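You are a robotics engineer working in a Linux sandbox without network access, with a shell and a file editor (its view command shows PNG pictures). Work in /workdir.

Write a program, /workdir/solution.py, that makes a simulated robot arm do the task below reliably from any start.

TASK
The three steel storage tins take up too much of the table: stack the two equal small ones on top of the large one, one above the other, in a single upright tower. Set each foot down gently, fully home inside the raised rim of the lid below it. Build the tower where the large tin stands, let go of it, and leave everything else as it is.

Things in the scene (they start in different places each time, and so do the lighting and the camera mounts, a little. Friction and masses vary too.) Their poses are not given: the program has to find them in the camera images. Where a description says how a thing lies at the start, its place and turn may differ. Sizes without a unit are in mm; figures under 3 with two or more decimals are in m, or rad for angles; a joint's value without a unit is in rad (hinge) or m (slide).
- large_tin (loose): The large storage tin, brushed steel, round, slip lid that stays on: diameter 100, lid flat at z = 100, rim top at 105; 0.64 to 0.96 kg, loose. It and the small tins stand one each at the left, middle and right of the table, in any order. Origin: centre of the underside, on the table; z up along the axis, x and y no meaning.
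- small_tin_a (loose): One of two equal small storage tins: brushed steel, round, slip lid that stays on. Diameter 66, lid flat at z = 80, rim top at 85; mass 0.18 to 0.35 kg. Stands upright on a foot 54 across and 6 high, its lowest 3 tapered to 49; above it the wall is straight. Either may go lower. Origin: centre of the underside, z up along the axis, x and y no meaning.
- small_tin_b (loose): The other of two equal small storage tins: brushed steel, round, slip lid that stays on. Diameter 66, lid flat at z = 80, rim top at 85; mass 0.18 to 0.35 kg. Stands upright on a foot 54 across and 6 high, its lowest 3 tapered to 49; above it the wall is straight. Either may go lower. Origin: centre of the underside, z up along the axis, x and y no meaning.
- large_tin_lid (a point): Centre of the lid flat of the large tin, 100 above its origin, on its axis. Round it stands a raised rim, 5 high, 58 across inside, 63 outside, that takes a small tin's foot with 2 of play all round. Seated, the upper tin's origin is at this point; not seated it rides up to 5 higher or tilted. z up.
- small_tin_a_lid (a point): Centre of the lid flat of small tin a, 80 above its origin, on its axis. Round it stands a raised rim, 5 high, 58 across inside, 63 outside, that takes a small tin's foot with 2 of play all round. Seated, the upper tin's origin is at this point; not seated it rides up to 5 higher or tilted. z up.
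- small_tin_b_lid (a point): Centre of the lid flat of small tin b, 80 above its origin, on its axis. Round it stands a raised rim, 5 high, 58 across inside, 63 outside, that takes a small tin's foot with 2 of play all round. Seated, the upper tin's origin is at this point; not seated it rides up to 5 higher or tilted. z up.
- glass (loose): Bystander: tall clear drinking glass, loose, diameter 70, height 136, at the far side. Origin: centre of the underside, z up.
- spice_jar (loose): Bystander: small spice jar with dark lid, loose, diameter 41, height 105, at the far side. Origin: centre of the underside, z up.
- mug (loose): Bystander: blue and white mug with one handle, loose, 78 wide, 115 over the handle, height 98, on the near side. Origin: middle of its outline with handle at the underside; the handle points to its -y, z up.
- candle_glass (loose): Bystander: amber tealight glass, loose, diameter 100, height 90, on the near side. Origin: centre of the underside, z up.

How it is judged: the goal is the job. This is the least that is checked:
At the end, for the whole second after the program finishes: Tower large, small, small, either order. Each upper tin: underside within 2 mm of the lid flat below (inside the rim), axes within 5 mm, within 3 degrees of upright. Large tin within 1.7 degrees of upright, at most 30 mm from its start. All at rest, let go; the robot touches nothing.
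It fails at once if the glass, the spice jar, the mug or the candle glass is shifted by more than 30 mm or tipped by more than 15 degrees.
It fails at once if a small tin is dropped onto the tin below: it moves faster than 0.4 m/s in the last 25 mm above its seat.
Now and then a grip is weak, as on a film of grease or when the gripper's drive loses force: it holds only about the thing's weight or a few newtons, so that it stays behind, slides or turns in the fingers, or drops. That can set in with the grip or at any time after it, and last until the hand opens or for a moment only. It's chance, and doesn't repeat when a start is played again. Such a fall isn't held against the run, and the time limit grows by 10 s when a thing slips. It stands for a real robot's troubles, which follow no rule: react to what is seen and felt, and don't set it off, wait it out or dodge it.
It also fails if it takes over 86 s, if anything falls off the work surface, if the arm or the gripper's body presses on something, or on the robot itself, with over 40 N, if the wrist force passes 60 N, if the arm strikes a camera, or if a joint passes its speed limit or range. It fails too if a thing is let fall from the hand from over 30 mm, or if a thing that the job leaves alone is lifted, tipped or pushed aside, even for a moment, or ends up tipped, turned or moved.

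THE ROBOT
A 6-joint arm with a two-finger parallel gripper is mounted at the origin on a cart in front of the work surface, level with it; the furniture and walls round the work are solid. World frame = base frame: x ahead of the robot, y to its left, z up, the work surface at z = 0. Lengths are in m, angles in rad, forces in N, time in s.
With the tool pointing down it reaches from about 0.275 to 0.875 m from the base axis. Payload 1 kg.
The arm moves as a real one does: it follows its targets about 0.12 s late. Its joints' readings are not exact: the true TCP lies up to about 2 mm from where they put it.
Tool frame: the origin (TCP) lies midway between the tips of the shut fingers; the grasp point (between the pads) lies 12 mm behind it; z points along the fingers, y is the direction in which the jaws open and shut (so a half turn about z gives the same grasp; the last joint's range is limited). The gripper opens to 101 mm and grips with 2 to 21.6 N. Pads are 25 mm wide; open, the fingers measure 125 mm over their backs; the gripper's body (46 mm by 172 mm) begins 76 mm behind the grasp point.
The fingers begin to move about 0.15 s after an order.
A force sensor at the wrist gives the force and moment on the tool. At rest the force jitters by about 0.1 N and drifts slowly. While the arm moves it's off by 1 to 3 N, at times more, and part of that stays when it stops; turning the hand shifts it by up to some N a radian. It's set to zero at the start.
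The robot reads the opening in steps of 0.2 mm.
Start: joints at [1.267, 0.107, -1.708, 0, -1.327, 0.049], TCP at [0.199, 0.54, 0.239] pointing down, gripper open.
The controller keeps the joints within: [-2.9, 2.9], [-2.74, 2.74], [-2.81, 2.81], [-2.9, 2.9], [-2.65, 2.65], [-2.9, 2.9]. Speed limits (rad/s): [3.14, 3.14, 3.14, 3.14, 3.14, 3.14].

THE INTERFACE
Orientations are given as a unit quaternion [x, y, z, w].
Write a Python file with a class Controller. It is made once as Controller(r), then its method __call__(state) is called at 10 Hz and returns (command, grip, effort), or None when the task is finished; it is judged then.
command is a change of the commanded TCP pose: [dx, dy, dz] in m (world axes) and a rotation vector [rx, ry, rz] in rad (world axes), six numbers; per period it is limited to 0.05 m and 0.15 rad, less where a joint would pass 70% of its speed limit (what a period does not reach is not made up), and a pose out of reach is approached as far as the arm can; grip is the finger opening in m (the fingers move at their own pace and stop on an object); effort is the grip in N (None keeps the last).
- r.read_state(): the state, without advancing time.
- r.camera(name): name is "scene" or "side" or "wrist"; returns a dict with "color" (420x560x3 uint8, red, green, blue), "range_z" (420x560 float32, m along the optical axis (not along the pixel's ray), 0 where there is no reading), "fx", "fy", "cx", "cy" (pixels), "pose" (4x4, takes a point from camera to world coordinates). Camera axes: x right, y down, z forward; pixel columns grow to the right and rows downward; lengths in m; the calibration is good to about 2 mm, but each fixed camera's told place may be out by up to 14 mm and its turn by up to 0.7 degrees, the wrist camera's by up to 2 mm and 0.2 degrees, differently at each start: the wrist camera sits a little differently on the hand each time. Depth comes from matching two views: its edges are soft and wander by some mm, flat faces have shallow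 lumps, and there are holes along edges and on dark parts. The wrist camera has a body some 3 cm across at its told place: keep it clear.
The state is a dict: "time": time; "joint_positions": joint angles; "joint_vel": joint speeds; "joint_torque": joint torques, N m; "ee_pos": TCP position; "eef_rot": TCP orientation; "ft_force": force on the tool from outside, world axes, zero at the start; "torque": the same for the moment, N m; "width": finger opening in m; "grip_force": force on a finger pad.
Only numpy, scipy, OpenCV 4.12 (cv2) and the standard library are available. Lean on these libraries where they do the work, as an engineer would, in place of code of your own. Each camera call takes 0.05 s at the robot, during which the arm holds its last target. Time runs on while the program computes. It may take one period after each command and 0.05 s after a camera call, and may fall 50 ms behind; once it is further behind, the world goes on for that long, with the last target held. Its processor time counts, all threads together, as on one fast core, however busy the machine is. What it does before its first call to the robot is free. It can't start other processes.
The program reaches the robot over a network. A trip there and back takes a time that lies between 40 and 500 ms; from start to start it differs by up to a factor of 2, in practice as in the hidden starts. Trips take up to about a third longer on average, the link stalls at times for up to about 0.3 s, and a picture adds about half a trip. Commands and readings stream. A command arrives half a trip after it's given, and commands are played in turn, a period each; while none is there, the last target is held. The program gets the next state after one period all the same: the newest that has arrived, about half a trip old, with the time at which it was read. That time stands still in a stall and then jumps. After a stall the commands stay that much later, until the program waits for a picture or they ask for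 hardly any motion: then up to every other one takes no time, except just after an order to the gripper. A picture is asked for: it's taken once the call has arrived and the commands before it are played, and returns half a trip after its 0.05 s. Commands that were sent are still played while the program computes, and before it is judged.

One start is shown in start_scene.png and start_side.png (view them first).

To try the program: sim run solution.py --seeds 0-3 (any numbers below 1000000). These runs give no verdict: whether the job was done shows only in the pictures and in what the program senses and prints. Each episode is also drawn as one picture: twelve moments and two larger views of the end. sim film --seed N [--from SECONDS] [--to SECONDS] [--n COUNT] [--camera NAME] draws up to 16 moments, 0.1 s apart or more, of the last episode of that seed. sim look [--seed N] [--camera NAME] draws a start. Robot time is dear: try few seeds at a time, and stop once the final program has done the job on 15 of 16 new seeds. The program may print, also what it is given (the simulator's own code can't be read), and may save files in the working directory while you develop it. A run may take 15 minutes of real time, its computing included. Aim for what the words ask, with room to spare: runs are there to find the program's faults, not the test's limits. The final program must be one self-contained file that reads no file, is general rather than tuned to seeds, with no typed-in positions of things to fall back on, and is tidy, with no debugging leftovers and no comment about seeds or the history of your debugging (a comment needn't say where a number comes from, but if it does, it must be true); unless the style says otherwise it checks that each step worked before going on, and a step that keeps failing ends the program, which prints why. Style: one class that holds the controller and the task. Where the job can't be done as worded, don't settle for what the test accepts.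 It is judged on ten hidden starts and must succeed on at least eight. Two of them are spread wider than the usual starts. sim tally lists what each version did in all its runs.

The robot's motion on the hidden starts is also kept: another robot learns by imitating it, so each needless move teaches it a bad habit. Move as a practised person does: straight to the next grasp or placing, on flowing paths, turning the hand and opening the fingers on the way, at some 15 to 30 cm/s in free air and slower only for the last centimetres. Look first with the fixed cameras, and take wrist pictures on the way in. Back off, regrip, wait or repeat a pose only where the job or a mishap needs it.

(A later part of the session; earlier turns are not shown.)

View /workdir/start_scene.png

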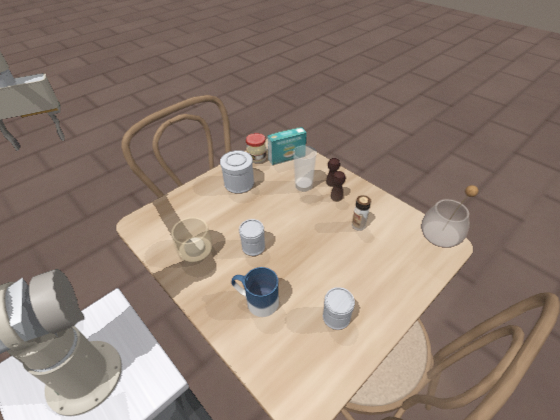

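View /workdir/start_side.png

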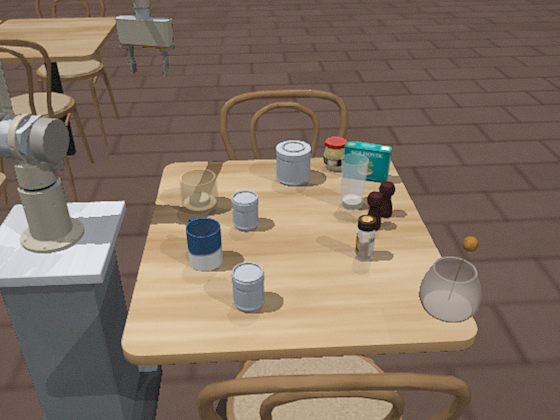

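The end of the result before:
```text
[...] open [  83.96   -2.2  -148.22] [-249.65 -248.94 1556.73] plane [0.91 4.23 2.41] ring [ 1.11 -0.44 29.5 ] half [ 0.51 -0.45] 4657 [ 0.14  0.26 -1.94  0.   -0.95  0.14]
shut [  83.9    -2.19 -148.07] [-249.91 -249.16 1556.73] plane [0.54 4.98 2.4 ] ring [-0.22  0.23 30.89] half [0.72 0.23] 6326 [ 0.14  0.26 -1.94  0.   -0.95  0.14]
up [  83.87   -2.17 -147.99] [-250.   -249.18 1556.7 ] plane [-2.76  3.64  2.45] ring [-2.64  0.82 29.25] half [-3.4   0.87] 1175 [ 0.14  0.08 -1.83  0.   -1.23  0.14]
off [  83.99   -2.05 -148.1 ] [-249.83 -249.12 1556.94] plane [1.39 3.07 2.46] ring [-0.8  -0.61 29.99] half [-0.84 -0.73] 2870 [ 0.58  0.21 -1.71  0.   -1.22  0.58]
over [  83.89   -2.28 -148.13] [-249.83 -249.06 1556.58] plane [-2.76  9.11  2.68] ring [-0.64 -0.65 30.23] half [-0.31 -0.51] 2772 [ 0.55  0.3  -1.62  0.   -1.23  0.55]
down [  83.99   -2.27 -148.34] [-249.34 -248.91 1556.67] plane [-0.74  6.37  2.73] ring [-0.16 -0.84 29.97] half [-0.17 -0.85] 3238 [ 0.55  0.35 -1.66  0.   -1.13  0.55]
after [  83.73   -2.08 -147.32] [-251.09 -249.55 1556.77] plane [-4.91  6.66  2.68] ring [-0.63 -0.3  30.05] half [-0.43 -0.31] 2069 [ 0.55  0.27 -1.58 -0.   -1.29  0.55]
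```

```bash
cd /workdir; cat > solution.py <<'E'
"""Stack the two small storage tins on the large one.

The fixed cameras find the tins and map whatever else stands on the table. The wrist camera
measures each lid on the way in. Above the tower, one picture shows both the tin in the hand
and the rim below it, so calibration errors cancel in the offset between the two.
"""
import cv2
import numpy as np
from scipy import ndimage
from scipy.interpolate import BPoly
from scipy.optimize import least_squares
from scipy.spatial import cKDTree
from scipy.spatial.transform import Rotation

UP = np.array([0.0, 0.0, 1.0])

# The tins (m). Heights are those of the lid flat.
LARGE_RADIUS, LARGE_HEIGHT = 0.050, 0.100
SMALL_RADIUS, SMALL_HEIGHT = 0.033, 0.080
RIM_RADIUS, RIM_HEIGHT = 0.030, 0.005

# The robot.
PERIOD = 0.1
START_TCP = np.array([0.199, 0.540, 0.239])
OPEN, SHUT, EFFORT = 0.095, 0.045, 21.0
# Fingers, body, camera and wrist as boxes in the tool frame: centre, half size.
HAND = np.array([[[0, 0, -0.044], [0.015, 0.061, 0.044]],
                 [[0, 0, -0.130], [0.023, 0.086, 0.042]],
                 [[0.070, 0, -0.150], [0.034, 0.022, 0.020]],
                 [[0, 0, -0.250], [0.045, 0.045, 0.080]]])
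# The tin in the hand, with room for it to slide down.
LOAD = np.array([[[0, 0, 0.010], [SMALL_RADIUS, SMALL_RADIUS, 0.050]]])

# The motion.
FAST, NEAR, CREEP = 0.28, 0.12, 0.02    # m/s: free air, beside a tin, into a rim
ACCELERATION, TURN_RATE = 0.7, 1.1
GRASP_DEPTH = 0.040                     # fingertips below the lid: the tin hangs from the pads
HOVER = 0.050                           # fingertips or foot above a lid, for the wrist picture
MARGIN = 0.028                          # wanted distance from things that are passed
MAX_MISHAPS = 5


class Controller:
    """The task is a generator that yields one command per period."""

    def __init__(self, r):
        cv2.setNumThreads(1)
        self.robot = r
        self.state = r.read_state()
        self.position = START_TCP.copy()    # commanded pose and opening
        self.rotation = self._pointing_down(self._yaw(Rotation.from_quat(self.state["eef_rot"])))
        self.opening = self.state["width"]
        self.last_step = np.zeros(3)
        self.camera_to_tool = None
        self.clutter = None                 # points on everything that isn't a tin
        self.base = None                    # centre of the large tin's lid
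        self.loose = []                     # centres of the lids of the tins still to stack
        self.stacked = 0
        self.job = self._job()

    def __call__(self, state):
        self.state = state
        return next(self.job, None)

    # ------------------------------------------------------------------ the task

    def _job(self):
        """Each step returns None if it worked, or else what went wrong."""
        trouble = self._survey() and self._survey()
        if trouble:
            print("Stopping:", trouble)
            return
        mishaps = 0
        while self.stacked < 2:
            trouble = (yield from self._pick()) or (yield from self._place())
            if not trouble:
                continue
            mishaps += 1
            print(f"Mishap at {self.state['time']:.1f} s: {trouble}")
            if mishaps == MAX_MISHAPS:
                print("Stopping: the job keeps failing")
                return
            trouble = yield from self._recover()
            if trouble:
                print("Stopping:", trouble)
                return
        print("The tower stands.")

    def _seat(self):
        """Centre of the top lid of the tower."""
        return self.base + self.stacked * SMALL_HEIGHT * UP

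    def _pick(self):
        """Fly to the next tin, measure it from above and grip it."""
        guess = self.loose.pop(0)
        rotation = self._grasp_rotation(guess - GRASP_DEPTH * UP)
        self.opening = OPEN
        yield from self._travel(guess + HOVER * UP, rotation)
        lid = self._measure_lid(self._look("wrist"), guess, SMALL_RADIUS)
        if lid is None:
            return "no upright tin where one was expected"
        centre, axis = lid
        if self.stacked == 0 and self.loose:
            self.base[:2] += centre[:2] - guess[:2]
        yield from self._follow(self._swoop(centre - GRASP_DEPTH * UP, GRASP_DEPTH + 0.01), 1.5 * NEAR)
        return (yield from self._grip())

    def _place(self):
        """Carry the tin to the tower, seat it, let go and check the result."""
        for _ in range(3):
            # Stopping a little short of the tower lets the camera see the rim past the tin.
            upright = self._pointing_down(self._yaw(self.rotation))
            hover = self._seat() + (HOVER + SMALL_HEIGHT - GRASP_DEPTH) * UP - upright.apply([0.018, 0, 0])
            yield from self._travel(hover, upright, loaded=True)
            if not self._holding():
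                return "the tin slipped out of the fingers"
            trouble = yield from self._set_down()
            if not trouble:
                break
            print(trouble)
        else:
            return trouble
        yield from self._release()
        return (yield from self._leave_tower())

    def _set_down(self):
        """Line the foot up with the rim and lower it until the lid bears it."""
        view = self._look("wrist")
        held = self._measure_held(view)
        lid = self._measure_lid(view, self._seat(), SMALL_RADIUS if self.stacked else LARGE_RADIUS, level=True)
        if held is None or lid is None:
            return "can't see both the tin in the hand and the rim"
        self.base += lid[0] - self._seat()
        foot, axis = held
        tool_position, tool_rotation = self._tool_pose(view)
        foot, axis = tool_rotation.inv().apply([foot - tool_position, axis])
        rotation = Rotation.align_vectors(UP, self.rotation.apply(axis))[0] * self.rotation
        goal = self._seat() - rotation.apply(foot)
        print('held', foot * 1e3, axis, 'seat', self._seat())

        forces = []

        def pressing():
            if self.state["ee_pos"][2] > goal[2] + 2 * RIM_HEIGHT or not forces:
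                forces.append(self.state["ft_force"][2])
            return self.state["ft_force"][2] - np.median(forces) > 3.0 or not self._holding()

        path = self._swoop(goal - 0.001 * UP, 0.02)
        speed = np.where(path[:, 2] < goal[2] + 0.008, CREEP, NEAR)
        if not (yield from self._follow(path, speed, rotation, (0.0, 0.6), pressing)):
            yield from self._wait(0.4, pressing)
        held = self._measure_held(self._look("wrist"))
        if held is None or not self._is_seated(*held):
            return "the foot did not go home in the rim"
        return None

    def _is_seated(self, foot, axis):
        offset = foot - self._seat()
        print('seated?', offset * 1e3, np.degrees(np.arccos(axis[2])))
        return abs(offset[2]) < 0.0015 and np.hypot(*offset[:2]) < 0.004 and axis[2] > np.cos(np.radians(2.5))

    def _leave_tower(self):
        if self.stacked == 1:
            top = self._seat() + SMALL_HEIGHT * UP
            yield from self._follow(np.linspace(self.position, [*self.position[:2], top[2] + HOVER]), FAST)
            lid = self._measure_lid(self._look("wrist"), top, SMALL_RADIUS)
            if lid is None or not self._is_seated(lid[0] - SMALL_HEIGHT * lid[1], lid[1]):
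                return "the top tin is not in its seat after letting go"
        self.stacked += 1
        return None

    def _recover(self):
        yield from self._wait(1.5)
        self._look("wrist"), self._look("scene"), self._look("side")
        return "no recovery"

    # ------------------------------------------------------------------ the gripper

    def _holding(self):
        return self.state["width"] > 2 * SMALL_RADIUS - 0.006

    def _grip(self):
        def firm():
            return self.state["grip_force"] > 0.5 * EFFORT and abs(self.state["width"] - 2 * SMALL_RADIUS) < 0.003

        self.opening = SHUT
        if not (yield from self._wait(1.5, firm)):
            return "the fingers did not get a firm hold"
        return None

    def _release(self):
        self.opening = OPEN
        yield from self._wait(2.0, lambda: self.state["width"] > 2 * SMALL_RADIUS + 0.004)

    # ------------------------------------------------------------------ motion

    @staticmethod
    def _pointing_down(yaw):
        return Rotation.from_euler("xz", [np.pi, yaw])

    @staticmethod
    def _yaw(rotation):
        jaw = rotation.apply([0, 1, 0])
        return np.arctan2(jaw[0], -jaw[1])

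    def _command(self, position, rotation):
        self.last_step = position - self.position
        turn = (rotation * self.rotation.inv()).as_rotvec()
        self.position, self.rotation = position, rotation
        return np.r_[self.last_step, turn], self.opening, EFFORT

    def _wait(self, seconds, until=lambda: False):
        """Hold still; returns whether the condition came true in time."""
        for _ in range(round(seconds / PERIOD)):
            yield self._command(self.position, self.rotation)
            if until():
                return True
        return False

    def _follow(self, path, speed, rotation=None, turning=(0.0, 1.0), until=lambda: False):
        """Follow a path from rest to rest, turning the hand over the given part of its length.

        Returns whether the condition cut the move short.
        """
        start = self.rotation
        turn = np.zeros(3) if rotation is None else (rotation * start.inv()).as_rotvec()
        steps = np.linalg.norm(np.diff(path, axis=0), axis=1) + 1e-7
        length = np.r_[0, np.cumsum(steps)]
        turned = np.sin(np.interp(length / length[-1], turning, (0, np.pi / 2))) ** 2
        limit = np.minimum(speed, TURN_RATE / (np.linalg.norm(turn) * np.gradient(turned, length) + 1e-6))
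        limit[[0, -1]] = 0
        pace = np.sqrt(np.min(limit ** 2 + 2 * ACCELERATION * abs(length - length[:, None]), axis=1))
        times = np.r_[0, np.cumsum(2 * steps / (pace[1:] + pace[:-1]))]
        ticks = np.linspace(0, times[-1], int(times[-1] / PERIOD) + 2)
        progress = np.interp(ticks, times, length)
        progress = ndimage.uniform_filter1d(np.r_[progress, length[-1]], 2, mode="nearest")[1:]
        for s in progress:
            position = np.array([np.interp(s, length, coordinate) for coordinate in path.T])
            yield self._command(position, Rotation.from_rotvec(np.interp(s, length, turned) * turn) * start)
            if until():
                return True
        return False

    @staticmethod
    def _bezier(*points):
        return BPoly(np.array(points)[:, None], [0, 1])(np.linspace(0, 1, 61))

    def _swoop(self, goal, straight, axis=UP):
        """A path that curves into line with the goal and runs its last part straight."""
        entry = goal + straight * axis
        bend = entry + 0.7 * np.dot(self.position - entry, axis) * axis
        return np.vstack([self._bezier(self.position, bend, entry)[:-1], np.linspace(entry, goal, 40)])

    def _travel(self, goal, rotation, loaded=False):
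        """Take the shortest arc to the goal that keeps clear of everything."""
        start = self.position
        boxes = np.vstack([HAND, LOAD]) if loaded else HAND
        obstacles = self._obstacles()
        beside = cKDTree(np.linspace(start, goal, 12)[:, :2]).query(obstacles[:, :2])[0] < 0.14
        obstacles = obstacles[beside]
        turn = (rotation * self.rotation.inv()).as_rotvec()
        rotations = Rotation.from_rotvec(np.outer(np.sin(np.linspace(0, np.pi / 2, 16)) ** 2, turn)) * self.rotation

        # Rise straight until the hand is free of what it stands among.
        free = start
        while free[2] < start[2] + 0.15 and self._clearance(free, self.rotation, boxes, obstacles) < 0.008:
            free = free + 0.005 * UP
        span = np.linalg.norm((goal - free)[:2])
        across = (goal - free) * [1, 1, 0]
        wanted = np.full(16, MARGIN)
        wanted[:3] = min(MARGIN, self._clearance(free, self.rotation, boxes, obstacles)) - 0.002
        wanted[-3:] = min(MARGIN, self._clearance(goal, rotation, boxes, obstacles)) - 0.002
        for hump in 0.12 * span + np.arange(0, 0.25, 0.02):
            crest = max(free[2], goal[2]) + hump
            first = np.r_[free[:2], crest] if loaded or free[2] > start[2] else free + across / 3 + (hump - 0.12 * span) * UP
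            path = self._bezier(free, first, goal - 0.15 * across + (hump + 0.6 * (crest - hump - goal[2])) * UP, goal)
            if all(self._clearance(p, rotations[i], boxes, obstacles) >= wanted[i] for i, p in enumerate(path[::4])):
                break
        rise = free[2] - start[2]
        if rise > 0:
            path = np.vstack([np.linspace(start, free, 20)[:-1], path])
        share = rise / np.linalg.norm(np.diff(path, axis=0), axis=1).sum()
        if (yield from self._follow(path, FAST, rotation, (min(share, 0.8), 1.0), lambda: loaded and not self._holding())):
            for _ in range(3):
                yield self._command(self.position + 0.5 * self.last_step, self.rotation)

    def _grasp_rotation(self, grasp):
        """The least turn of the hand that leaves room round it at the grasp."""
        obstacles = self._obstacles()
        obstacles = obstacles[np.linalg.norm(obstacles[:, :2] - grasp[:2], axis=1) < 0.15]
        now = self._yaw(self.rotation)

        def cost(yaw):
            room = min(self._clearance(grasp + lift * UP, self._pointing_down(yaw), HAND, obstacles) for lift in (0, 0.05))
            return abs(yaw - now) + 200 * max(0.0, MARGIN + 0.007 - room)

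        return self._pointing_down(min([np.clip(now, -1.9, 1.9), *np.linspace(-1.9, 1.9, 27)], key=cost))

    @staticmethod
    def _clearance(position, rotation, boxes, points):
        """Distance from boxes in the tool frame to the nearest of the points."""
        local = (points - position) @ rotation.as_matrix()
        outside = np.maximum(abs(local - boxes[:, :1]) - boxes[:, 1:], 0)
        return np.sqrt(np.einsum("ijk,ijk->ij", outside, outside).min(initial=1.0))

    def _obstacles(self):
        """Points on the clutter, the tower and the tins that wait."""
        tins = [(self.base, LARGE_RADIUS), (self._seat(), SMALL_RADIUS)] + [(lid, SMALL_RADIUS) for lid in self.loose]
        angles = np.linspace(0, 2 * np.pi, 20, endpoint=False)
        disc = np.vstack([np.c_[np.cos(angles), np.sin(angles), 0 * angles], np.zeros(3)])
        rings = [lid + radius * disc - depth * UP for lid, radius in tins for depth in np.arange(-RIM_HEIGHT, 0.08, 0.025)]
        return np.vstack([self.clutter, *rings])

    # ------------------------------------------------------------------ seeing

    def _look(self, name):
        """A picture, with "xyz": the world point of each pixel, NaN without a reading."""
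        view = dict(self.robot.camera(name))
        depth = np.where(view["range_z"] > 0, view["range_z"], np.nan).astype(np.float32)
        rows, columns = np.indices(depth.shape, np.float32, sparse=True)
        local = np.dstack([(columns - view["cx"]) / view["fx"] * depth, (rows - view["cy"]) / view["fy"] * depth, depth])
        if name != "wrist":
            view["pose"] = self._level(view["pose"], local[::4, ::4].reshape(-1, 3))
        view["xyz"] = cv2.transform(local.astype(np.float32), view["pose"][:3])
        return view

    @staticmethod
    def _in_reach(points):
        return (points[..., 0] > 0.18) & (np.hypot(points[..., 0], points[..., 1]) < 1.0)

    def _level(self, pose, local):
        """Correct a fixed camera's pose so that the table lies at z = 0."""
        points = local @ pose[:3, :3].T + pose[:3, 3]
        points = points[self._in_reach(points) & (abs(points[:, 2]) < 0.04)]
        plane = self._fit_plane(points, (0.015, 0.008, 0.004))
        tilt = Rotation.from_rotvec([-plane[1], plane[0], 0])
        pose = pose.copy()
        pose[:3, :3] = tilt.as_matrix() @ pose[:3, :3]
        pose[2, 3] -= plane @ [*pose[:2, 3], 1]
        return pose

    @staticmethod
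    def _fit_plane(points, tolerances):
        """(a, b, c) of z = a x + b y + c, leaving out points beyond ever tighter tolerances."""
        design = np.c_[points[:, :2], np.ones(len(points))]
        plane = np.array([0, 0, np.median(points[:, 2])])
        for tolerance in tolerances:
            near = abs(design @ plane - points[:, 2]) < tolerance
            plane = np.linalg.lstsq(design[near], points[near, 2], rcond=None)[0]
        return plane

    @staticmethod
    def _sample(view, image, x, y, z):
        """Values of an image at the pixels where a level grid of world points appears."""
        local = (np.dstack([x, y, np.full_like(x, z)]) - view["pose"][:3, 3]) @ view["pose"][:3, :3]
        pixels = local[..., :2] / local[..., 2:] * [view["fx"], view["fy"]] + [view["cx"], view["cy"]]
        return cv2.remap(image.astype(np.float32), pixels.astype(np.float32), None, cv2.INTER_NEAREST)

    def _steel(self, view):
        """Pixels that are nearly grey, and bluer than the wood of the table."""
        red, green, blue = cv2.split(view["color"].astype(np.float32) + 1)
        table = self._in_reach(view["xyz"]) & (abs(view["xyz"][..., 2]) < 0.005)
        blueness = blue / red
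        return (blueness > 1.25 * np.median(blueness[table])) & (blueness < 1.4) & (abs(green / red - 1) < 0.25)

    def _find_lids(self, views, height, radius, count):
        """The best steel discs of this size and height. Returns their xy in each view."""
        cell = 0.003
        x, y = np.mgrid[0.2:0.9:cell, -0.55:0.55:cell]
        reach = int(radius / cell) + 5
        distance = np.hypot(*np.mgrid[-reach:reach + 1, -reach:reach + 1]) * cell
        disc, surround = distance < radius, (distance > radius) & (distance < radius + 0.012)
        scores = []
        for view in views:
            z = view["xyz"][..., 2]
            lid = self._sample(view, self._steel(view) * np.where(np.isnan(z), 0.5, abs(z - height) < 0.011), x, y, height)
            scores.append(cv2.filter2D(lid, -1, disc / disc.sum() - surround / surround.sum()))
        # The cameras disagree a little, so each one's peaks are spread before they are joined.
        joint = np.mean([cv2.dilate(score, np.ones((11, 11))) + 0.1 * score for score in scores], axis=0)
        points = views[0]["xyz"]
        above = points[abs(points[..., 2] - height - 0.04) < 0.015][:, :2]
        found = []
        while len(found) < count and joint.max() > 0.45:
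            best = joint.argmax()
            away = np.hypot(x - x.flat[best], y - y.flat[best])
            peaks = [np.where(away < 0.035, score, -1).argmax() for score in scores]
            places = np.c_[x.flat[peaks], y.flat[peaks]]
            taller = np.sum(np.linalg.norm(above - places[0], axis=1) < radius + 0.01) > 25
            print(height, places.round(3).tolist(), joint.max(), taller)
            if not taller:
                found.append(places)
            joint[away < 0.06] = 0
        return found

    def _survey(self):
        """Find the tins and map the rest with the fixed cameras."""
        views = [self._look("scene"), self._look("side")]
        large = self._find_lids(views, LARGE_HEIGHT, LARGE_RADIUS, 1)
        if not large:
            return "can't find the large tin"
        small = self._find_lids(views, SMALL_HEIGHT + 0.002, SMALL_RADIUS, 4)
        small = [tin for tin in small if np.linalg.norm(tin[0] - large[0][0]) > 0.07][:2]
        if len(small) < 2:
            return "can't find both small tins"
        places = np.array(large + small)
        centres = places.mean(axis=1)
        self.base = np.r_[centres[0], LARGE_HEIGHT]
        self.loose = [np.r_[centre, SMALL_HEIGHT] for centre in centres[1:]]
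        # The order with the shorter way in all.
        self.loose.sort(key=lambda lid: np.linalg.norm(lid - self.position) - np.linalg.norm(lid - self.base))

        clouds = []
        for view, shift in zip(views, (centres[:, None] - places).mean(axis=0)):
            clouds.append(self._solid_points(view) + [*shift, 0])
        points = self._thin(np.vstack(clouds))
        gaps = np.linalg.norm(points[:, None, :2] - centres, axis=2) - [LARGE_RADIUS, SMALL_RADIUS, SMALL_RADIUS]
        self.clutter = points[gaps.min(axis=1) > 0.015]

        camera = self.robot.camera("wrist")["pose"]
        state = self.robot.read_state()
        tool = np.eye(4)
        tool[:3, :3], tool[:3, 3] = Rotation.from_quat(state["eef_rot"]).as_matrix(), state["ee_pos"]
        self.camera_to_tool = np.linalg.inv(tool) @ camera
        return None

    def _solid_points(self, view):
        """Points above the table, without the smears that trail behind edges."""
        jump = cv2.morphologyEx(view["range_z"], cv2.MORPH_GRADIENT, np.ones((3, 3)))
        points = view["xyz"][jump < 0.025]
        return points[self._in_reach(points) & (points[:, 2] > 0.02) & (points[:, 2] < 0.2)]

    @staticmethod
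    def _thin(points):
        """One point for each well-filled centimetre cube."""
        _, first, counts = np.unique(np.round(points / 0.01) @ [1e6, 1e3, 1], return_index=True, return_counts=True)
        return points[first[counts > 1]]

    def _tool_pose(self, view):
        """The pose of the hand when a wrist picture was taken."""
        tool = view["pose"] @ np.linalg.inv(self.camera_to_tool)
        return tool[:3, 3], Rotation.from_matrix(tool[:3, :3])

    def _measure_lid(self, view, guess, radius, level=False):
        """Centre and axis of a standing tin's lid near the guess, or None. It may be partly hidden."""
        cell = 0.002
        x, y = np.mgrid[-0.1:0.1:cell, -0.1:0.1:cell] + guess[:2, None, None]
        rise = view["xyz"][..., 2] - guess[2]
        votes = self._sample(view, 1.0 * (abs(rise) < 0.012) - 2.0 * (rise < -0.012), x, y, guess[2])
        size = 2 * int(radius / cell) + 1
        score = cv2.filter2D(votes, -1, cv2.getStructuringElement(cv2.MORPH_ELLIPSE, (size, size)).astype(np.float32))
        best = np.where(np.hypot(x - guess[0], y - guess[1]) < 0.045, score, -np.inf).argmax()
        return self._fit_lid(view, np.array([x.flat[best], y.flat[best], guess[2]]), level)

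    def _measure_held(self, view):
        """Centre of the underside and axis of the tin between the fingers, or None."""
        position, _ = self._tool_pose(view)
        points = view["xyz"][::2, ::2].reshape(-1, 3) - position
        points = points[(np.hypot(points[:, 0], points[:, 1]) < 0.015) & (abs(points[:, 2] - 0.03) < 0.045)]
        if len(points) < 50:
            return None
        lid = self._fit_lid(view, position + np.median(points[:, 2]) * UP)
        return lid and (lid[0] - SMALL_HEIGHT * lid[1], lid[1])

    def _fit_lid(self, view, centre, level=False):
        """Fit the flat of a lid and the rim round it. Returns its centre and axis, or None."""
        offsets = view["xyz"] - centre.astype(np.float32)
        near = (np.hypot(offsets[..., 0], offsets[..., 1]) < 0.055) & (abs(offsets[..., 2]) < 0.03)
        points = view["xyz"][near].astype(float)
        points = points[::len(points) // 15000 + 1]
        for band in (0.010, 0.004, 0.0025):
            offsets = points - centre
            flat = offsets[np.hypot(offsets[:, 0], offsets[:, 1]) < RIM_RADIUS - 0.003 - band]
            flat = flat[abs(flat[:, 2]) < 0.012]
            if len(flat) < 40:
                return None
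            plane = np.array([0, 0, np.median(flat[:, 2])]) if level else self._fit_plane(flat, (0.012, 0.002, 0.001))
            axis = np.r_[-plane[:2], 1] / np.linalg.norm(np.r_[plane[:2], 1])
            frame = Rotation.align_vectors(axis, UP)[0].as_matrix()
            local = (offsets - plane[2] * UP) @ frame
            rim = local[(abs(np.hypot(local[:, 0], local[:, 1]) - RIM_RADIUS) < band) & (abs(local[:, 2] - 0.004) < 0.0025), :2]
            sectors = np.histogram(np.arctan2(rim[:, 1], rim[:, 0]), 24, (-np.pi, np.pi))[0]
            if np.sum(sectors > 3) < 7:
                return None
            shift = least_squares(lambda c: np.linalg.norm(rim - c, axis=1) - RIM_RADIUS, [0, 0], loss="soft_l1", f_scale=0.001).x
            centre = centre + plane[2] * UP + frame[:, :2] @ shift
        return centre, axis
E
cat > devtail.py <<'E'


import pickle as _pk
_Base = Controller
class _Rec:
    def __init__(s, r): s.r = r; s.pics = []
    def read_state(s): return s.r.read_state()
    def camera(s, n):
        c = s.r.camera(n); s.pics.append((n, c, s.r.read_state())); return c
class Controller(_Base):
    def __init__(s, r):
        np.set_printoptions(precision=4, suppress=True)
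        s.log = []; super().__init__(_Rec(r))
    def tamper(s, o): return o
    def __call__(s, st):
        try: o = super().__call__(st)
        except Exception:
            import traceback; print(traceback.format_exc()); o = None
        if o is not None: o = s.tamper(o)
        s.log.append((st, s.position.copy(), s.rotation.as_quat(), s.opening))
        if o is None:
            f = '/workdir/data/r_%d.pkl' % (abs(s.robot.pics[0][1]['pose'][0, 3]) * 1e7); print(f)
            _pk.dump((s.log, s.robot.pics), open(f, 'wb'))
        return o
E
cat solution.py devtail.py > dev.py; sim run dev.py --seeds 2-4
```

```text
seed 2: ran (19.27 s, 0.06 s of it while the program computed)
  peaks (forces smoothed over 0.04 s; joint_speed as a share of its limit): {'wrist_N': 3.37, 'joint_speed': 0.25}
  printed:
    0.1 [[0.593, -0.028], [0.605, -0.031]] 0.8232857 False
    0.082 [[0.494, -0.118], [0.506, -0.118]] 0.84256035 False
    0.082 [[0.557, 0.248], [0.581, 0.245]] 0.6440112 False
    held [ 0.4865 -0.2243 40.0588] [-0.0037  0.0004 -1.    ] seat [ 0.605  -0.0221  0.1015]
    seated? [ 0.4612 -0.6882 -0.1535] 0.2003558704575752
    held [ 0.839  -0.056  39.7743] [-0.0057 -0.0025 -1.    ] seat [ 0.6055 -0.0233  0.1815]
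    seated? [ 0.3624 -0.4478 -0.0758] 0.23006293676693654
    seated? [ 0.2092 -0.1754 -0.1892] 0.4727246611326278
    The tower stands.
    /workdir/data/r_1174424.pkl
seed 3: ran (22.03 s, 0.06 s of it while the program computed)
  peaks (forces smoothed over 0.04 s; joint_speed as a share of its limit): {'wrist_N': 4.4, 'joint_speed': 0.22}
  printed:
    0.1 [[0.542, 0.296], [0.566, 0.29]] 0.656325 False
    0.082 [[0.533, -0.19], [0.548, -0.19]] 0.84879005 False
    0.082 [[0.539, 0.047], [0.554, 0.041]] 0.76705307 False
    0.082 [[0.533, 0.275], [0.563, 0.272]] 0.48058546 False
    held [ 0.8079 -0.5842 39.8467] [-0.0034  0.0012 -1.    ] seat [0.5556 0.3055 0.1027]
    seated? [ 0.2895 -0.187  -0.0473] 0.0818958442728238
    held [ 0.3674 -0.6312 40.1619] [-0.0024  0.0035 -1.    ] seat [0.5551 0.305  0.1827]
    seated? [-0.0027 -0.3591 -0.0277] 0.028553661581233312
    seated? [-0.5854 -0.0522 -0.0732] 0.3336928825422318
    The tower stands.
    /workdir/data/r_1295984.pkl
seed 4: ran (19.85 s, 0.05 s of it while the program computed)
  peaks (forces smoothed over 0.04 s; joint_speed as a share of its limit): {'wrist_N': 4.03, 'joint_speed': 0.16}
  printed:
    0.1 [[0.599, -0.034], [0.608, -0.055]] 0.84482145 False
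    0.082 [[0.644, -0.154], [0.65, -0.172]] 0.7951747 False
    0.082 [[0.599, 0.2], [0.608, 0.188]] 0.68737435 False
    held [ 0.0669 -0.5879 42.1453] [ 0.0046  0.001  -1.    ] seat [ 0.6113 -0.0322  0.0997]
    seated? [ 0.4868 -0.3188  0.2279] 0.2241026940649483
    held [ 0.5691 -0.4305 40.3422] [-0.0039  0.0005 -1.    ] seat [ 0.6112 -0.033   0.1797]
    seated? [ 0.1838 -0.5475  0.2365] 0.08951291767307333
    seated? [ 0.0366 -0.0898  0.0182] 0.318673359441336
    The tower stands.
    /workdir/data/r_1352317.pkl
seed 2 drawn, picture: /workdir/pics/film_6_2.png
seed 3 drawn, picture: /workdir/pics/film_6_3.png
seed 4 drawn, picture: /workdir/pics/film_6_4.png
3 run
```

View /workdir/pics/film_6_4.png

```bash
cd /workdir; cat > lg.py <<'E'
import pickle,sys,numpy as np,cv2
from solution import *
np.set_printoptions(precision=1,suppress=True,linewidth=200)
log,pics=pickle.load(open(sys.argv[1],'rb'));a,b=map(float,sys.argv[2:4]);pp=log[0][1]
for st,p,q,g in log:
    if a<=st['time']<=b:print('%.2f'%st['time'],(p*1e3).round(),'v%.0f'%(np.linalg.norm(p-pp)*1e3),'yaw %.2f'%Controller._yaw(Rotation.from_quat(q)),'z%.1f'%(st['ee_pos'][2]*1e3),st['ft_force'],'%.0f %.1f %.0f'%(g*1e3,st['width']*1e3,st['grip_force']))
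    pp=p
I=[cv2.putText(c['color'][...,::-1].copy(),'%.1f'%s['time'],(5,25),0,1,(0,0,255),2) for n,c,s in pics];I+=[I[0]*0]*(-len(I)%4)
cv2.imwrite('pics/a.png',cv2.resize(np.vstack([np.hstack(I[i:i+4]) for i in range(0,len(I),4)]),None,fx=.7,fy=.7))
E
python3 lg.py data/r_1352317.pkl 0 30
```

View /workdir/pics/a.png

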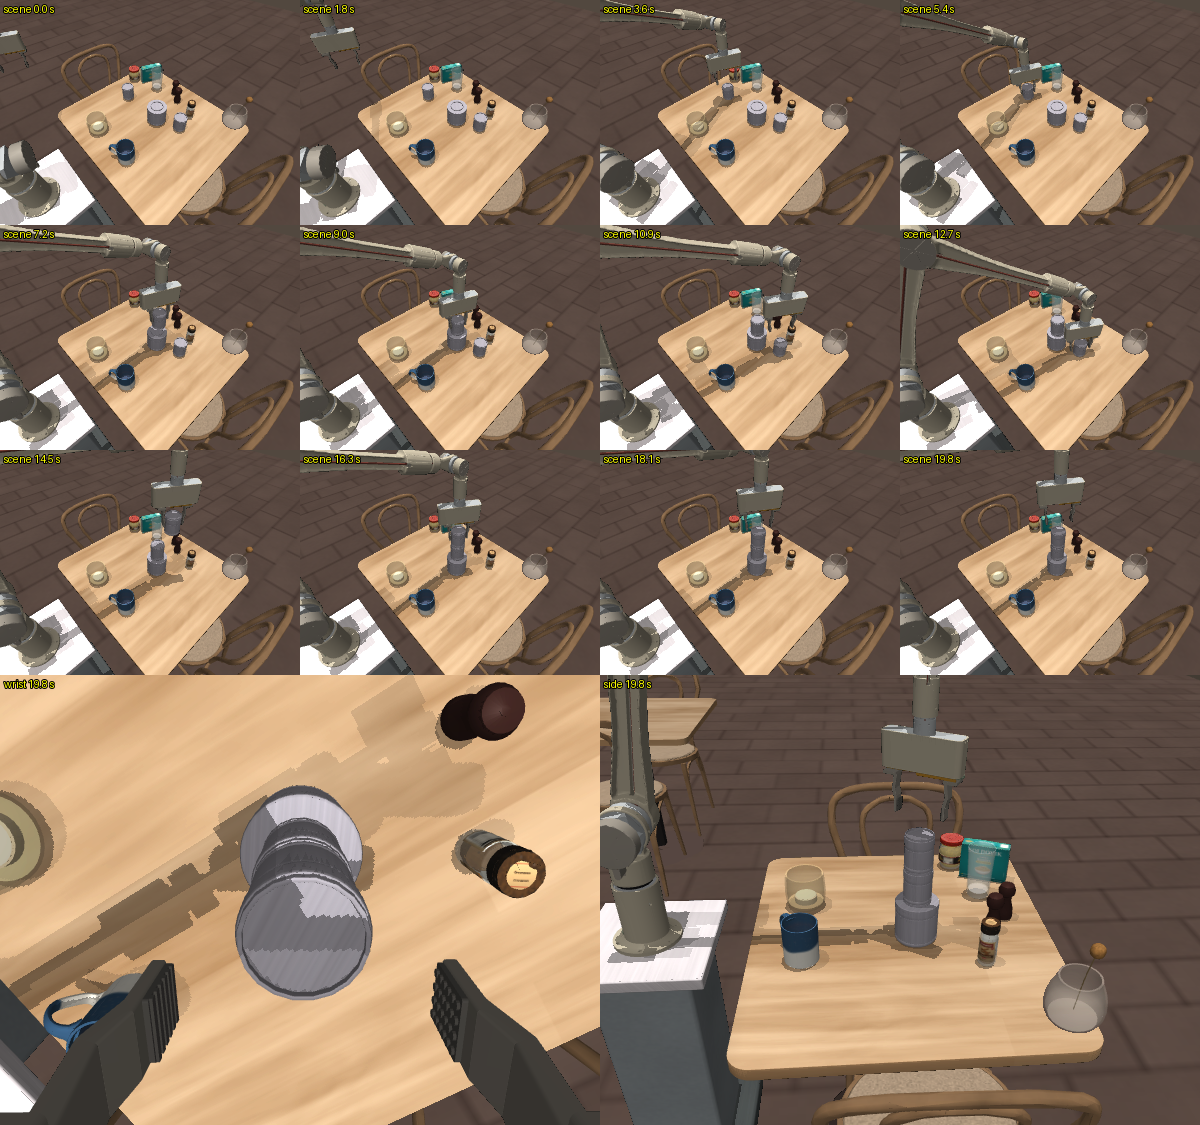

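```text
0.00 [201. 538. 239.] v0 yaw 1.22 z231.0 [0. 0. 0.] 95 100.8 0
0.80 [206. 534. 239.] v7 yaw 1.22 z230.7 [ 0.3 -0.1 -0.1] 95 100.8 0
0.88 [215. 526. 239.] v12 yaw 1.22 z230.9 [ 0.3  0.3 -0.2] 95 100.8 0
0.99 [230. 513. 239.] v19 yaw 1.22 z230.9 [-0.5 -0.1 -0.7] 95 100.8 0
1.09 [249. 497. 240.] v25 yaw 1.22 z232.7 [0.2 0.7 0.5] 95 96.1 0
1.18 [269. 480. 240.] v27 yaw 1.22 z236.1 [-0.7  1.1  0.1] 95 95.3 0
1.27 [290. 462. 240.] v27 yaw 1.22 z238.4 [-0.5  0.8  0. ] 95 95.0 0
1.40 [310. 445. 240.] v27 yaw 1.22 z238.8 [ 0.5  0.1 -1.7] 95 95.0 0
1.50 [331. 427. 240.] v27 yaw 1.22 z239.4 [ 0.8  0.1 -2.4] 95 95.0 0
1.60 [351. 410. 239.] v27 yaw 1.22 z239.9 [-0.4 -0.3 -0. ] 95 95.0 0
1.70 [372. 392. 238.] v27 yaw 1.22 z240.1 [-0.4 -0.3 -0.6] 95 95.0 0
1.78 [392. 375. 237.] v27 yaw 1.22 z240.2 [ 0.8 -0.6 -0.5] 95 95.0 0
1.88 [413. 357. 235.] v27 yaw 1.22 z239.9 [1.1 0.2 0.2] 95 95.0 0
2.00 [433. 340. 232.] v27 yaw 1.22 z239.3 [ 0.  -0.3  0.9] 95 95.0 0
2.11 [454. 322. 229.] v27 yaw 1.22 z238.3 [-0.5  0.1  0.8] 95 95.0 0
2.18 [474. 305. 224.] v27 yaw 1.22 z236.4 [-0.  -0.1  0.6] 95 95.0 0
2.28 [494. 288. 218.] v27 yaw 1.22 z234.0 [-0.5 -0.2 -0.1] 95 95.0 0
2.40 [514. 271. 211.] v27 yaw 1.22 z230.7 [ 0.4 -0.3 -1.6] 95 95.0 0
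2.50 [533. 254. 202.] v27 yaw 1.22 z226.7 [ 0.3 -1.2 -0.5] 95 95.0 0
2.61 [552. 238. 191.] v27 yaw 1.22 z221.1 [-0.3 -0.6  0.7] 95 95.0 0
2.70 [569. 223. 177.] v27 yaw 1.22 z215.2 [ 0.4 -0.7 -0.6] 95 95.0 0
2.80 [584. 211. 161.] v25 yaw 1.22 z207.2 [-1.3 -0.5 -0.2] 95 95.0 0
2.90 [594. 202. 147.] v19 yaw 1.22 z197.2 [0.2 0.8 1.3] 95 95.0 0
3.00 [600. 197. 138.] v12 yaw 1.22 z184.9 [-0.1  1.2 -0.6] 95 95.0 0
3.07 [602. 195. 132.] v7 yaw 1.22 z175.3 [ 0.3 -0.6 -1.1] 95 95.0 0
3.18 [604. 194. 130.] v2 yaw 1.22 z157.0 [ 1.8 -0.4  0.8] 95 95.0 0
3.31 [604. 195. 129.] v2 yaw 1.22 z140.6 [ 0.8 -1.   0.1] 95 95.0 0
3.66 [607. 198. 124.] v7 yaw 1.22 z130.2 [-0.   0.3 -0.5] 95 95.0 0
3.76 [611. 202. 112.] v13 yaw 1.22 z130.5 [-0.   0.3 -0.1] 95 95.0 0
3.84 [613. 204.  95.] v17 yaw 1.22 z130.0 [-0.3  0.1  0.3] 95 95.0 0
3.95 [613. 204.  78.] v18 yaw 1.22 z127.1 [-0.7 -0.4 -0. ] 95 95.0 0
3.97 [613. 204.  61.] v17 yaw 1.22 z126.3 [-0.2 -0.9 -0.2] 95 95.0 0
3.97 [613. 204.  48.] v13 yaw 1.22 z126.3 [-0.2 -0.9 -0.2] 95 95.0 0
4.25 [613. 204.  41.] v7 yaw 1.22 z91.9 [-0.8 -0.5 -2.7] 95 95.0 0
4.36 [613. 204.  40.] v2 yaw 1.22 z93.4 [0.  0.3 0.7] 95 95.0 0
4.44 [613. 204.  40.] v0 yaw 1.22 z85.5 [ 1.2 -0.6  1.2] 45 95.0 0
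4.52 [613. 204.  40.] v0 yaw 1.22 z68.2 [-0.2  0.9 -0.9] 45 95.0 0
4.65 [613. 204.  40.] v0 yaw 1.22 z46.2 [ 0.7 -0.1 -1.2] 45 95.0 0
4.75 [613. 204.  40.] v0 yaw 1.22 z41.2 [ 0.7 -0.3 -0. ] 45 95.0 0
4.85 [613. 204.  40.] v0 yaw 1.22 z39.7 [0.1 0.  0.1] 45 95.0 0
4.95 [613. 204.  40.] v0 yaw 1.22 z40.0 [-0.1  0.2 -0. ] 45 91.1 0
5.06 [613. 204.  40.] v0 yaw 1.22 z39.8 [-0.1  0.2 -0.4] 45 77.2 0
5.14 [613. 204.  42.] v3 yaw 1.22 z39.7 [ 1.4 -0.  -0.7] 45 65.8 16
5.24 [613. 204.  49.] v7 yaw 1.22 z39.7 [ 0.3  0.1 -0.7] 45 65.6 21
5.32 [613. 203.  62.] v12 yaw 1.22 z39.7 [ 0.1 -0.  -0.1] 45 65.6 21
5.46 [613. 200.  81.] v20 yaw 1.22 z39.7 [ 0.3  0.  -0.2] 45 65.6 21
5.56 [613. 193. 105.] v25 yaw 1.22 z39.7 [ 0.7  0.4 -0.6] 45 65.6 21
5.65 [612. 180. 130.] v27 yaw 1.22 z39.9 [ 0.4  0.4 -2.7] 45 65.6 21
5.76 [612. 163. 151.] v27 yaw 1.22 z45.0 [ 0.6 -0.2 -3.1] 45 65.6 21
5.84 [611. 143. 169.] v27 yaw 1.22 z56.3 [-1.   0.2 -3.2] 45 65.6 21
5.94 [611. 119. 183.] v27 yaw 1.22 z76.9 [ 0.2 -0.  -3.5] 45 65.6 21
6.06 [610.  94. 193.] v27 yaw 1.22 z105.6 [ 0.9  1.3 -3.1] 45 65.6 21
6.15 [609.  68. 200.] v27 yaw 1.22 z128.1 [ 0.2  0.8 -3.4] 45 65.6 21
6.25 [609.  41. 204.] v27 yaw 1.22 z150.2 [-0.7  0.6 -2.1] 45 65.6 21
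6.33 [608.  13. 205.] v27 yaw 1.22 z165.8 [-1.7  0.7 -2.3] 45 65.6 21
6.44 [608. -12. 203.] v25 yaw 1.22 z182.2 [-0.2  0.  -3.3] 45 65.6 21
6.55 [607. -31. 199.] v20 yaw 1.22 z195.1 [ 1.5  0.4 -1.6] 45 65.6 21
6.66 [607. -44. 194.] v13 yaw 1.22 z202.7 [-0.6 -0.6 -1.6] 45 65.6 21
6.75 [607. -50. 191.] v7 yaw 1.22 z206.3 [-1.3  0.4 -1.8] 45 65.6 21
6.86 [607. -51. 190.] v2 yaw 1.22 z207.7 [-0.4  0.5 -2. ] 45 65.6 21
6.95 [607. -50. 189.] v1 yaw 1.22 z206.0 [ 1.1  0.5 -0.8] 45 65.6 21
7.45 [608. -45. 186.] v6 yaw 1.22 z190.1 [-0.1 -0.  -2.2] 45 65.6 21
7.57 [610. -38. 180.] v10 yaw 1.22 z189.6 [-0.1  0.1 -2.1] 45 65.6 21
7.66 [611. -34. 170.] v11 yaw 1.22 z189.2 [-0.   0.1 -1.9] 45 65.6 21
7.76 [612. -33. 159.] v10 yaw 1.22 z187.5 [ 0.4 -0.9 -1.9] 45 65.6 21
7.85 [612. -33. 152.] v7 yaw 1.22 z183.1 [ 0.4 -0.2 -1.4] 45 65.6 21
7.95 [612. -33. 149.] v3 yaw 1.22 z174.2 [-0.2  1.8 -2.1] 45 65.6 21
8.06 [612. -33. 147.] v2 yaw 1.22 z162.0 [ 0.6 -0.1 -2.4] 45 65.6 21
8.16 [612. -33. 145.] v2 yaw 1.22 z152.8 [ 0.4 -1.1 -2.7] 45 65.6 21
8.27 [612. -33. 143.] v2 yaw 1.22 z148.2 [-0.2  0.2 -2.5] 45 65.6 21
8.37 [612. -33. 141.] v2 yaw 1.22 z147.3 [-0.1  0.2 -2.3] 45 65.6 21
8.45 [612. -33. 141.] v1 yaw 1.22 z146.5 [-0.4  0.1 -2.1] 45 65.6 21
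8.54 [612. -33. 141.] v0 yaw 1.22 z144.7 [-0.6  0.1 -2.3] 45 65.6 21
8.64 [612. -33. 141.] v0 yaw 1.22 z142.5 [ 0.2 -0.5 -2.5] 45 65.6 21
8.76 [612. -33. 141.] v0 yaw 1.22 z141.8 [-0.2 -0.1 -0.3] 45 65.6 21
8.86 [612. -33. 141.] v0 yaw 1.22 z141.8 [-0.5 -0.3 -0.2] 45 65.6 21
8.96 [612. -33. 141.] v0 yaw 1.22 z141.8 [-0.6 -0.2  0.5] 95 65.6 21
9.30 [612. -33. 141.] v0 yaw 1.22 z141.8 [-1.1 -0.2  2.7] 95 65.6 21
9.41 [612. -33. 141.] v0 yaw 1.22 z141.8 [-1.2 -0.   3.5] 95 65.6 21
9.51 [612. -33. 141.] v0 yaw 1.22 z141.4 [ 0.2 -0.5  0.9] 95 67.3 0
9.61 [612. -33. 143.] v2 yaw 1.22 z137.9 [-0.2 -0.6 -0.8] 95 79.0 0
9.72 [612. -33. 149.] v7 yaw 1.22 z137.9 [0.1 0.  0.2] 95 92.2 0
9.80 [612. -33. 163.] v14 yaw 1.22 z138.1 [ 0.2 -0.5  0.1] 95 94.6 0
9.91 [612. -33. 184.] v21 yaw 1.22 z137.7 [-0.5 -0.3 -0.4] 95 95.0 0
10.00 [612. -34. 210.] v26 yaw 1.22 z141.7 [-0.5 -0.7 -0.3] 95 95.0 0
10.11 [616. -48. 233.] v27 yaw 1.20 z154.2 [-0.7 -0.2 -1.5] 95 95.0 0
10.21 [623. -74. 239.] v27 yaw 1.17 z172.6 [ 0.8  1.4 -0.4] 95 95.0 0
10.30 [630. -99. 231.] v28 yaw 1.14 z194.5 [-0.   0.4 -1.3] 95 95.0 0
10.39 [ 636. -121.  215.] v28 yaw 1.10 z218.3 [-0.3  2.1 -1.1] 95 95.0 0
10.52 [ 640. -139.  194.] v28 yaw 1.07 z240.2 [-0.3  0.3 -0.4] 95 95.0 0
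10.62 [ 644. -151.  171.] v26 yaw 1.04 z238.2 [-0.6 -0.2  0.9] 95 95.0 0
10.71 [ 646. -158.  152.] v21 yaw 1.03 z225.1 [ 0.2 -0.8  0.1] 95 95.0 0
10.82 [ 647. -161.  139.] v13 yaw 1.02 z204.1 [-0.2 -0.6 -1.3] 95 95.0 0
10.90 [ 647. -163.  132.] v7 yaw 1.02 z185.6 [-1.5 -0.5 -0.3] 95 95.0 0
11.02 [ 647. -163.  130.] v2 yaw 1.02 z161.1 [0.1 0.5 0.6] 95 95.0 0
11.11 [ 648. -162.  129.] v2 yaw 1.02 z145.7 [-0.4 -0.2 -0.8] 95 95.0 0
11.47 [ 651. -159.  124.] v7 yaw 1.02 z131.2 [-0.2  0.1  0.2] 95 95.0 0
11.56 [ 654. -154.  112.] v13 yaw 1.02 z131.0 [-0.4  0.2 -0. ] 95 95.0 0
11.67 [ 656. -152.   96.] v17 yaw 1.02 z130.0 [ 0.2  0.5 -0.2] 95 95.0 0
11.76 [ 656. -151.   78.] v18 yaw 1.02 z127.3 [-0.1  0.4 -0. ] 95 95.0 0
11.87 [ 656. -151.   61.] v17 yaw 1.02 z118.3 [-0.7 -0.4  1. ] 95 95.0 0
11.97 [ 656. -151.   48.] v13 yaw 1.02 z104.7 [0.4 0.  1.5] 95 95.0 0
12.06 [ 656. -151.   42.] v7 yaw 1.02 z89.0 [-0.8  0.2  0.1] 95 95.0 0
12.17 [ 656. -151.   40.] v2 yaw 1.02 z69.0 [-0.4  0.1  0.6] 95 95.0 0
12.25 [ 656. -151.   40.] v0 yaw 1.02 z55.9 [ 0.3  1.3 -1.1] 45 95.0 0
12.30 [ 656. -151.   40.] v0 yaw 1.02 z49.5 [-1.1 -0.1 -1.4] 45 95.0 0
12.46 [ 656. -151.   40.] v0 yaw 1.02 z39.9 [-0.1  0.  -0.6] 45 95.0 0
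12.57 [ 656. -151.   40.] v0 yaw 1.02 z40.2 [-0.3  0.  -0. ] 45 95.0 0
12.66 [ 656. -151.   40.] v0 yaw 1.02 z40.1 [-0.1  0.3 -0. ] 45 92.0 0
12.76 [ 656. -151.   40.] v0 yaw 1.02 z39.8 [-0.4  0.3 -0.1] 45 79.4 0
12.87 [ 656. -151.   44.] v4 yaw 1.02 z40.2 [ 0.1 -0.   0.2] 45 65.6 21
12.97 [ 656. -151.   51.] v7 yaw 1.02 z40.2 [-0.  -0.   0.4] 45 65.6 21
13.07 [ 656. -151.   62.] v12 yaw 1.02 z40.2 [ 0.1 -0.   0.3] 45 65.6 21
13.18 [ 656. -151.   82.] v20 yaw 1.02 z40.2 [ 0.4 -0.2 -0.3] 45 65.6 21
13.27 [ 656. -150.  107.] v25 yaw 1.02 z40.4 [-0.1  0.6 -2.4] 45 65.6 21
13.33 [ 655. -148.  135.] v27 yaw 1.02 z42.0 [-2.1  0.8 -3.6] 45 65.6 21
13.47 [ 654. -146.  162.] v27 yaw 1.02 z57.9 [ 0.1 -0.2 -3.4] 45 65.6 21
13.56 [ 652. -143.  189.] v27 yaw 1.02 z77.1 [-0.1  0.3 -4. ] 45 65.6 21
13.68 [ 650. -139.  216.] v27 yaw 1.02 z107.2 [-1.4  1.5 -2.6] 45 65.6 21
13.75 [ 647. -134.  243.] v27 yaw 1.02 z127.7 [-0.9 -1.2 -3. ] 45 65.6 21
13.87 [ 643. -126.  269.] v27 yaw 1.02 z159.9 [-0.1 -0.2 -4. ] 45 65.6 21
13.97 [ 638. -116.  294.] v27 yaw 1.02 z187.2 [-0.6  0.7 -2.1] 45 65.6 21
14.05 [ 630. -101.  316.] v27 yaw 1.02 z209.8 [-0.2  1.1 -2.8] 45 65.6 21
14.17 [618. -79. 323.] v26 yaw 1.02 z241.1 [ 1.2 -0.4 -2.7] 45 65.6 21
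14.28 [609. -61. 309.] v25 yaw 1.02 z269.5 [-0.6 -1.2 -3.5] 45 65.6 21
14.37 [605. -53. 291.] v20 yaw 1.02 z292.4 [ 0.2 -1.  -2.3] 45 65.6 21
14.47 [603. -49. 278.] v13 yaw 1.02 z314.2 [-0.3 -3.4  0.1] 45 65.6 21
14.57 [602. -48. 272.] v7 yaw 1.02 z326.0 [-0.9  0.3  0.8] 45 65.6 21
14.65 [602. -48. 270.] v2 yaw 1.02 z319.8 [-0.2  1.3 -0.4] 45 65.6 21
14.75 [603. -46. 269.] v1 yaw 1.02 z299.0 [ 0.   0.5 -3.9] 45 65.6 21
15.16 [605. -43. 266.] v6 yaw 1.02 z270.9 [-0.2 -0.1 -3.3] 45 65.6 21
15.24 [609. -37. 258.] v10 yaw 1.02 z270.6 [-0.1 -0.1 -2.8] 45 65.6 21
15.37 [611. -34. 248.] v11 yaw 1.02 z269.8 [ 0.1 -0.5 -2.5] 45 65.6 21
15.47 [611. -34. 237.] v10 yaw 1.02 z267.7 [-0.9 -0.  -1.9] 45 65.6 21
15.57 [611. -34. 230.] v7 yaw 1.02 z262.0 [-0.7 -0.6 -2.4] 45 65.6 21
15.67 [611. -34. 227.] v3 yaw 1.02 z253.7 [ 0.6 -0.1 -2.9] 45 65.6 21
15.78 [611. -34. 225.] v2 yaw 1.02 z242.2 [ 0.1 -0.2 -2.5] 45 65.6 21
15.86 [611. -34. 223.] v2 yaw 1.02 z233.6 [ 0.1 -0.6 -3.2] 45 65.6 21
15.97 [611. -34. 221.] v2 yaw 1.02 z226.9 [-0.5  0.1 -3.4] 45 65.6 21
15.98 [611. -34. 220.] v2 yaw 1.02 z226.7 [-0.5 -0.2 -3.5] 45 65.6 21
16.17 [611. -34. 219.] v1 yaw 1.02 z224.7 [-0.5  0.1 -2.4] 45 65.6 21
16.27 [611. -34. 219.] v0 yaw 1.02 z222.5 [-0.4  0.  -3. ] 45 65.6 21
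16.37 [611. -34. 219.] v0 yaw 1.02 z220.8 [-0.1 -0.  -2.9] 45 65.6 21
16.48 [611. -34. 219.] v0 yaw 1.02 z220.1 [-0.3 -0.1 -1.2] 45 65.6 21
16.57 [611. -34. 219.] v0 yaw 1.02 z220.0 [-0.3 -0.2 -1. ] 45 65.6 21
16.65 [611. -34. 219.] v0 yaw 1.02 z220.0 [-0.3  0.2 -0.6] 95 65.6 21
17.03 [611. -34. 219.] v0 yaw 1.02 z220.0 [-0.8 -0.   1.8] 95 65.6 21
17.12 [611. -34. 219.] v0 yaw 1.02 z220.0 [-0.9  0.2  2.1] 95 65.6 21
17.23 [611. -34. 219.] v0 yaw 1.02 z219.7 [ 0.1 -0.2  0.7] 95 67.3 0
17.34 [611. -34. 220.] v1 yaw 1.02 z216.7 [-0.5  0.5 -0.2] 95 80.1 0
17.44 [611. -34. 226.] v6 yaw 1.02 z216.9 [-0.   0.2 -0.1] 95 92.2 0
17.53 [611. -34. 237.] v11 yaw 1.02 z216.9 [0.  0.5 0.2] 95 94.6 0
17.62 [611. -34. 254.] v17 yaw 1.02 z216.5 [-0.2 -0.2 -0.4] 95 95.0 0
17.74 [611. -34. 274.] v20 yaw 1.02 z220.5 [ 0.7  0.  -0.7] 95 95.0 0
17.84 [611. -34. 291.] v17 yaw 1.02 z231.5 [-0.8 -0.9 -0.5] 95 95.0 0
17.93 [611. -34. 303.] v11 yaw 1.02 z246.6 [-0.2  1.1 -0.1] 95 95.0 0
18.03 [611. -34. 308.] v6 yaw 1.02 z266.3 [-0.2 -0.3  0.9] 95 95.0 0
18.12 [611. -34. 310.] v1 yaw 1.02 z283.9 [0.3 0.3 1. ] 95 95.0 0
18.22 [611. -34. 310.] v0 yaw 1.02 z296.2 [ 0.1 -0.4 -0.4] 95 95.0 0
```

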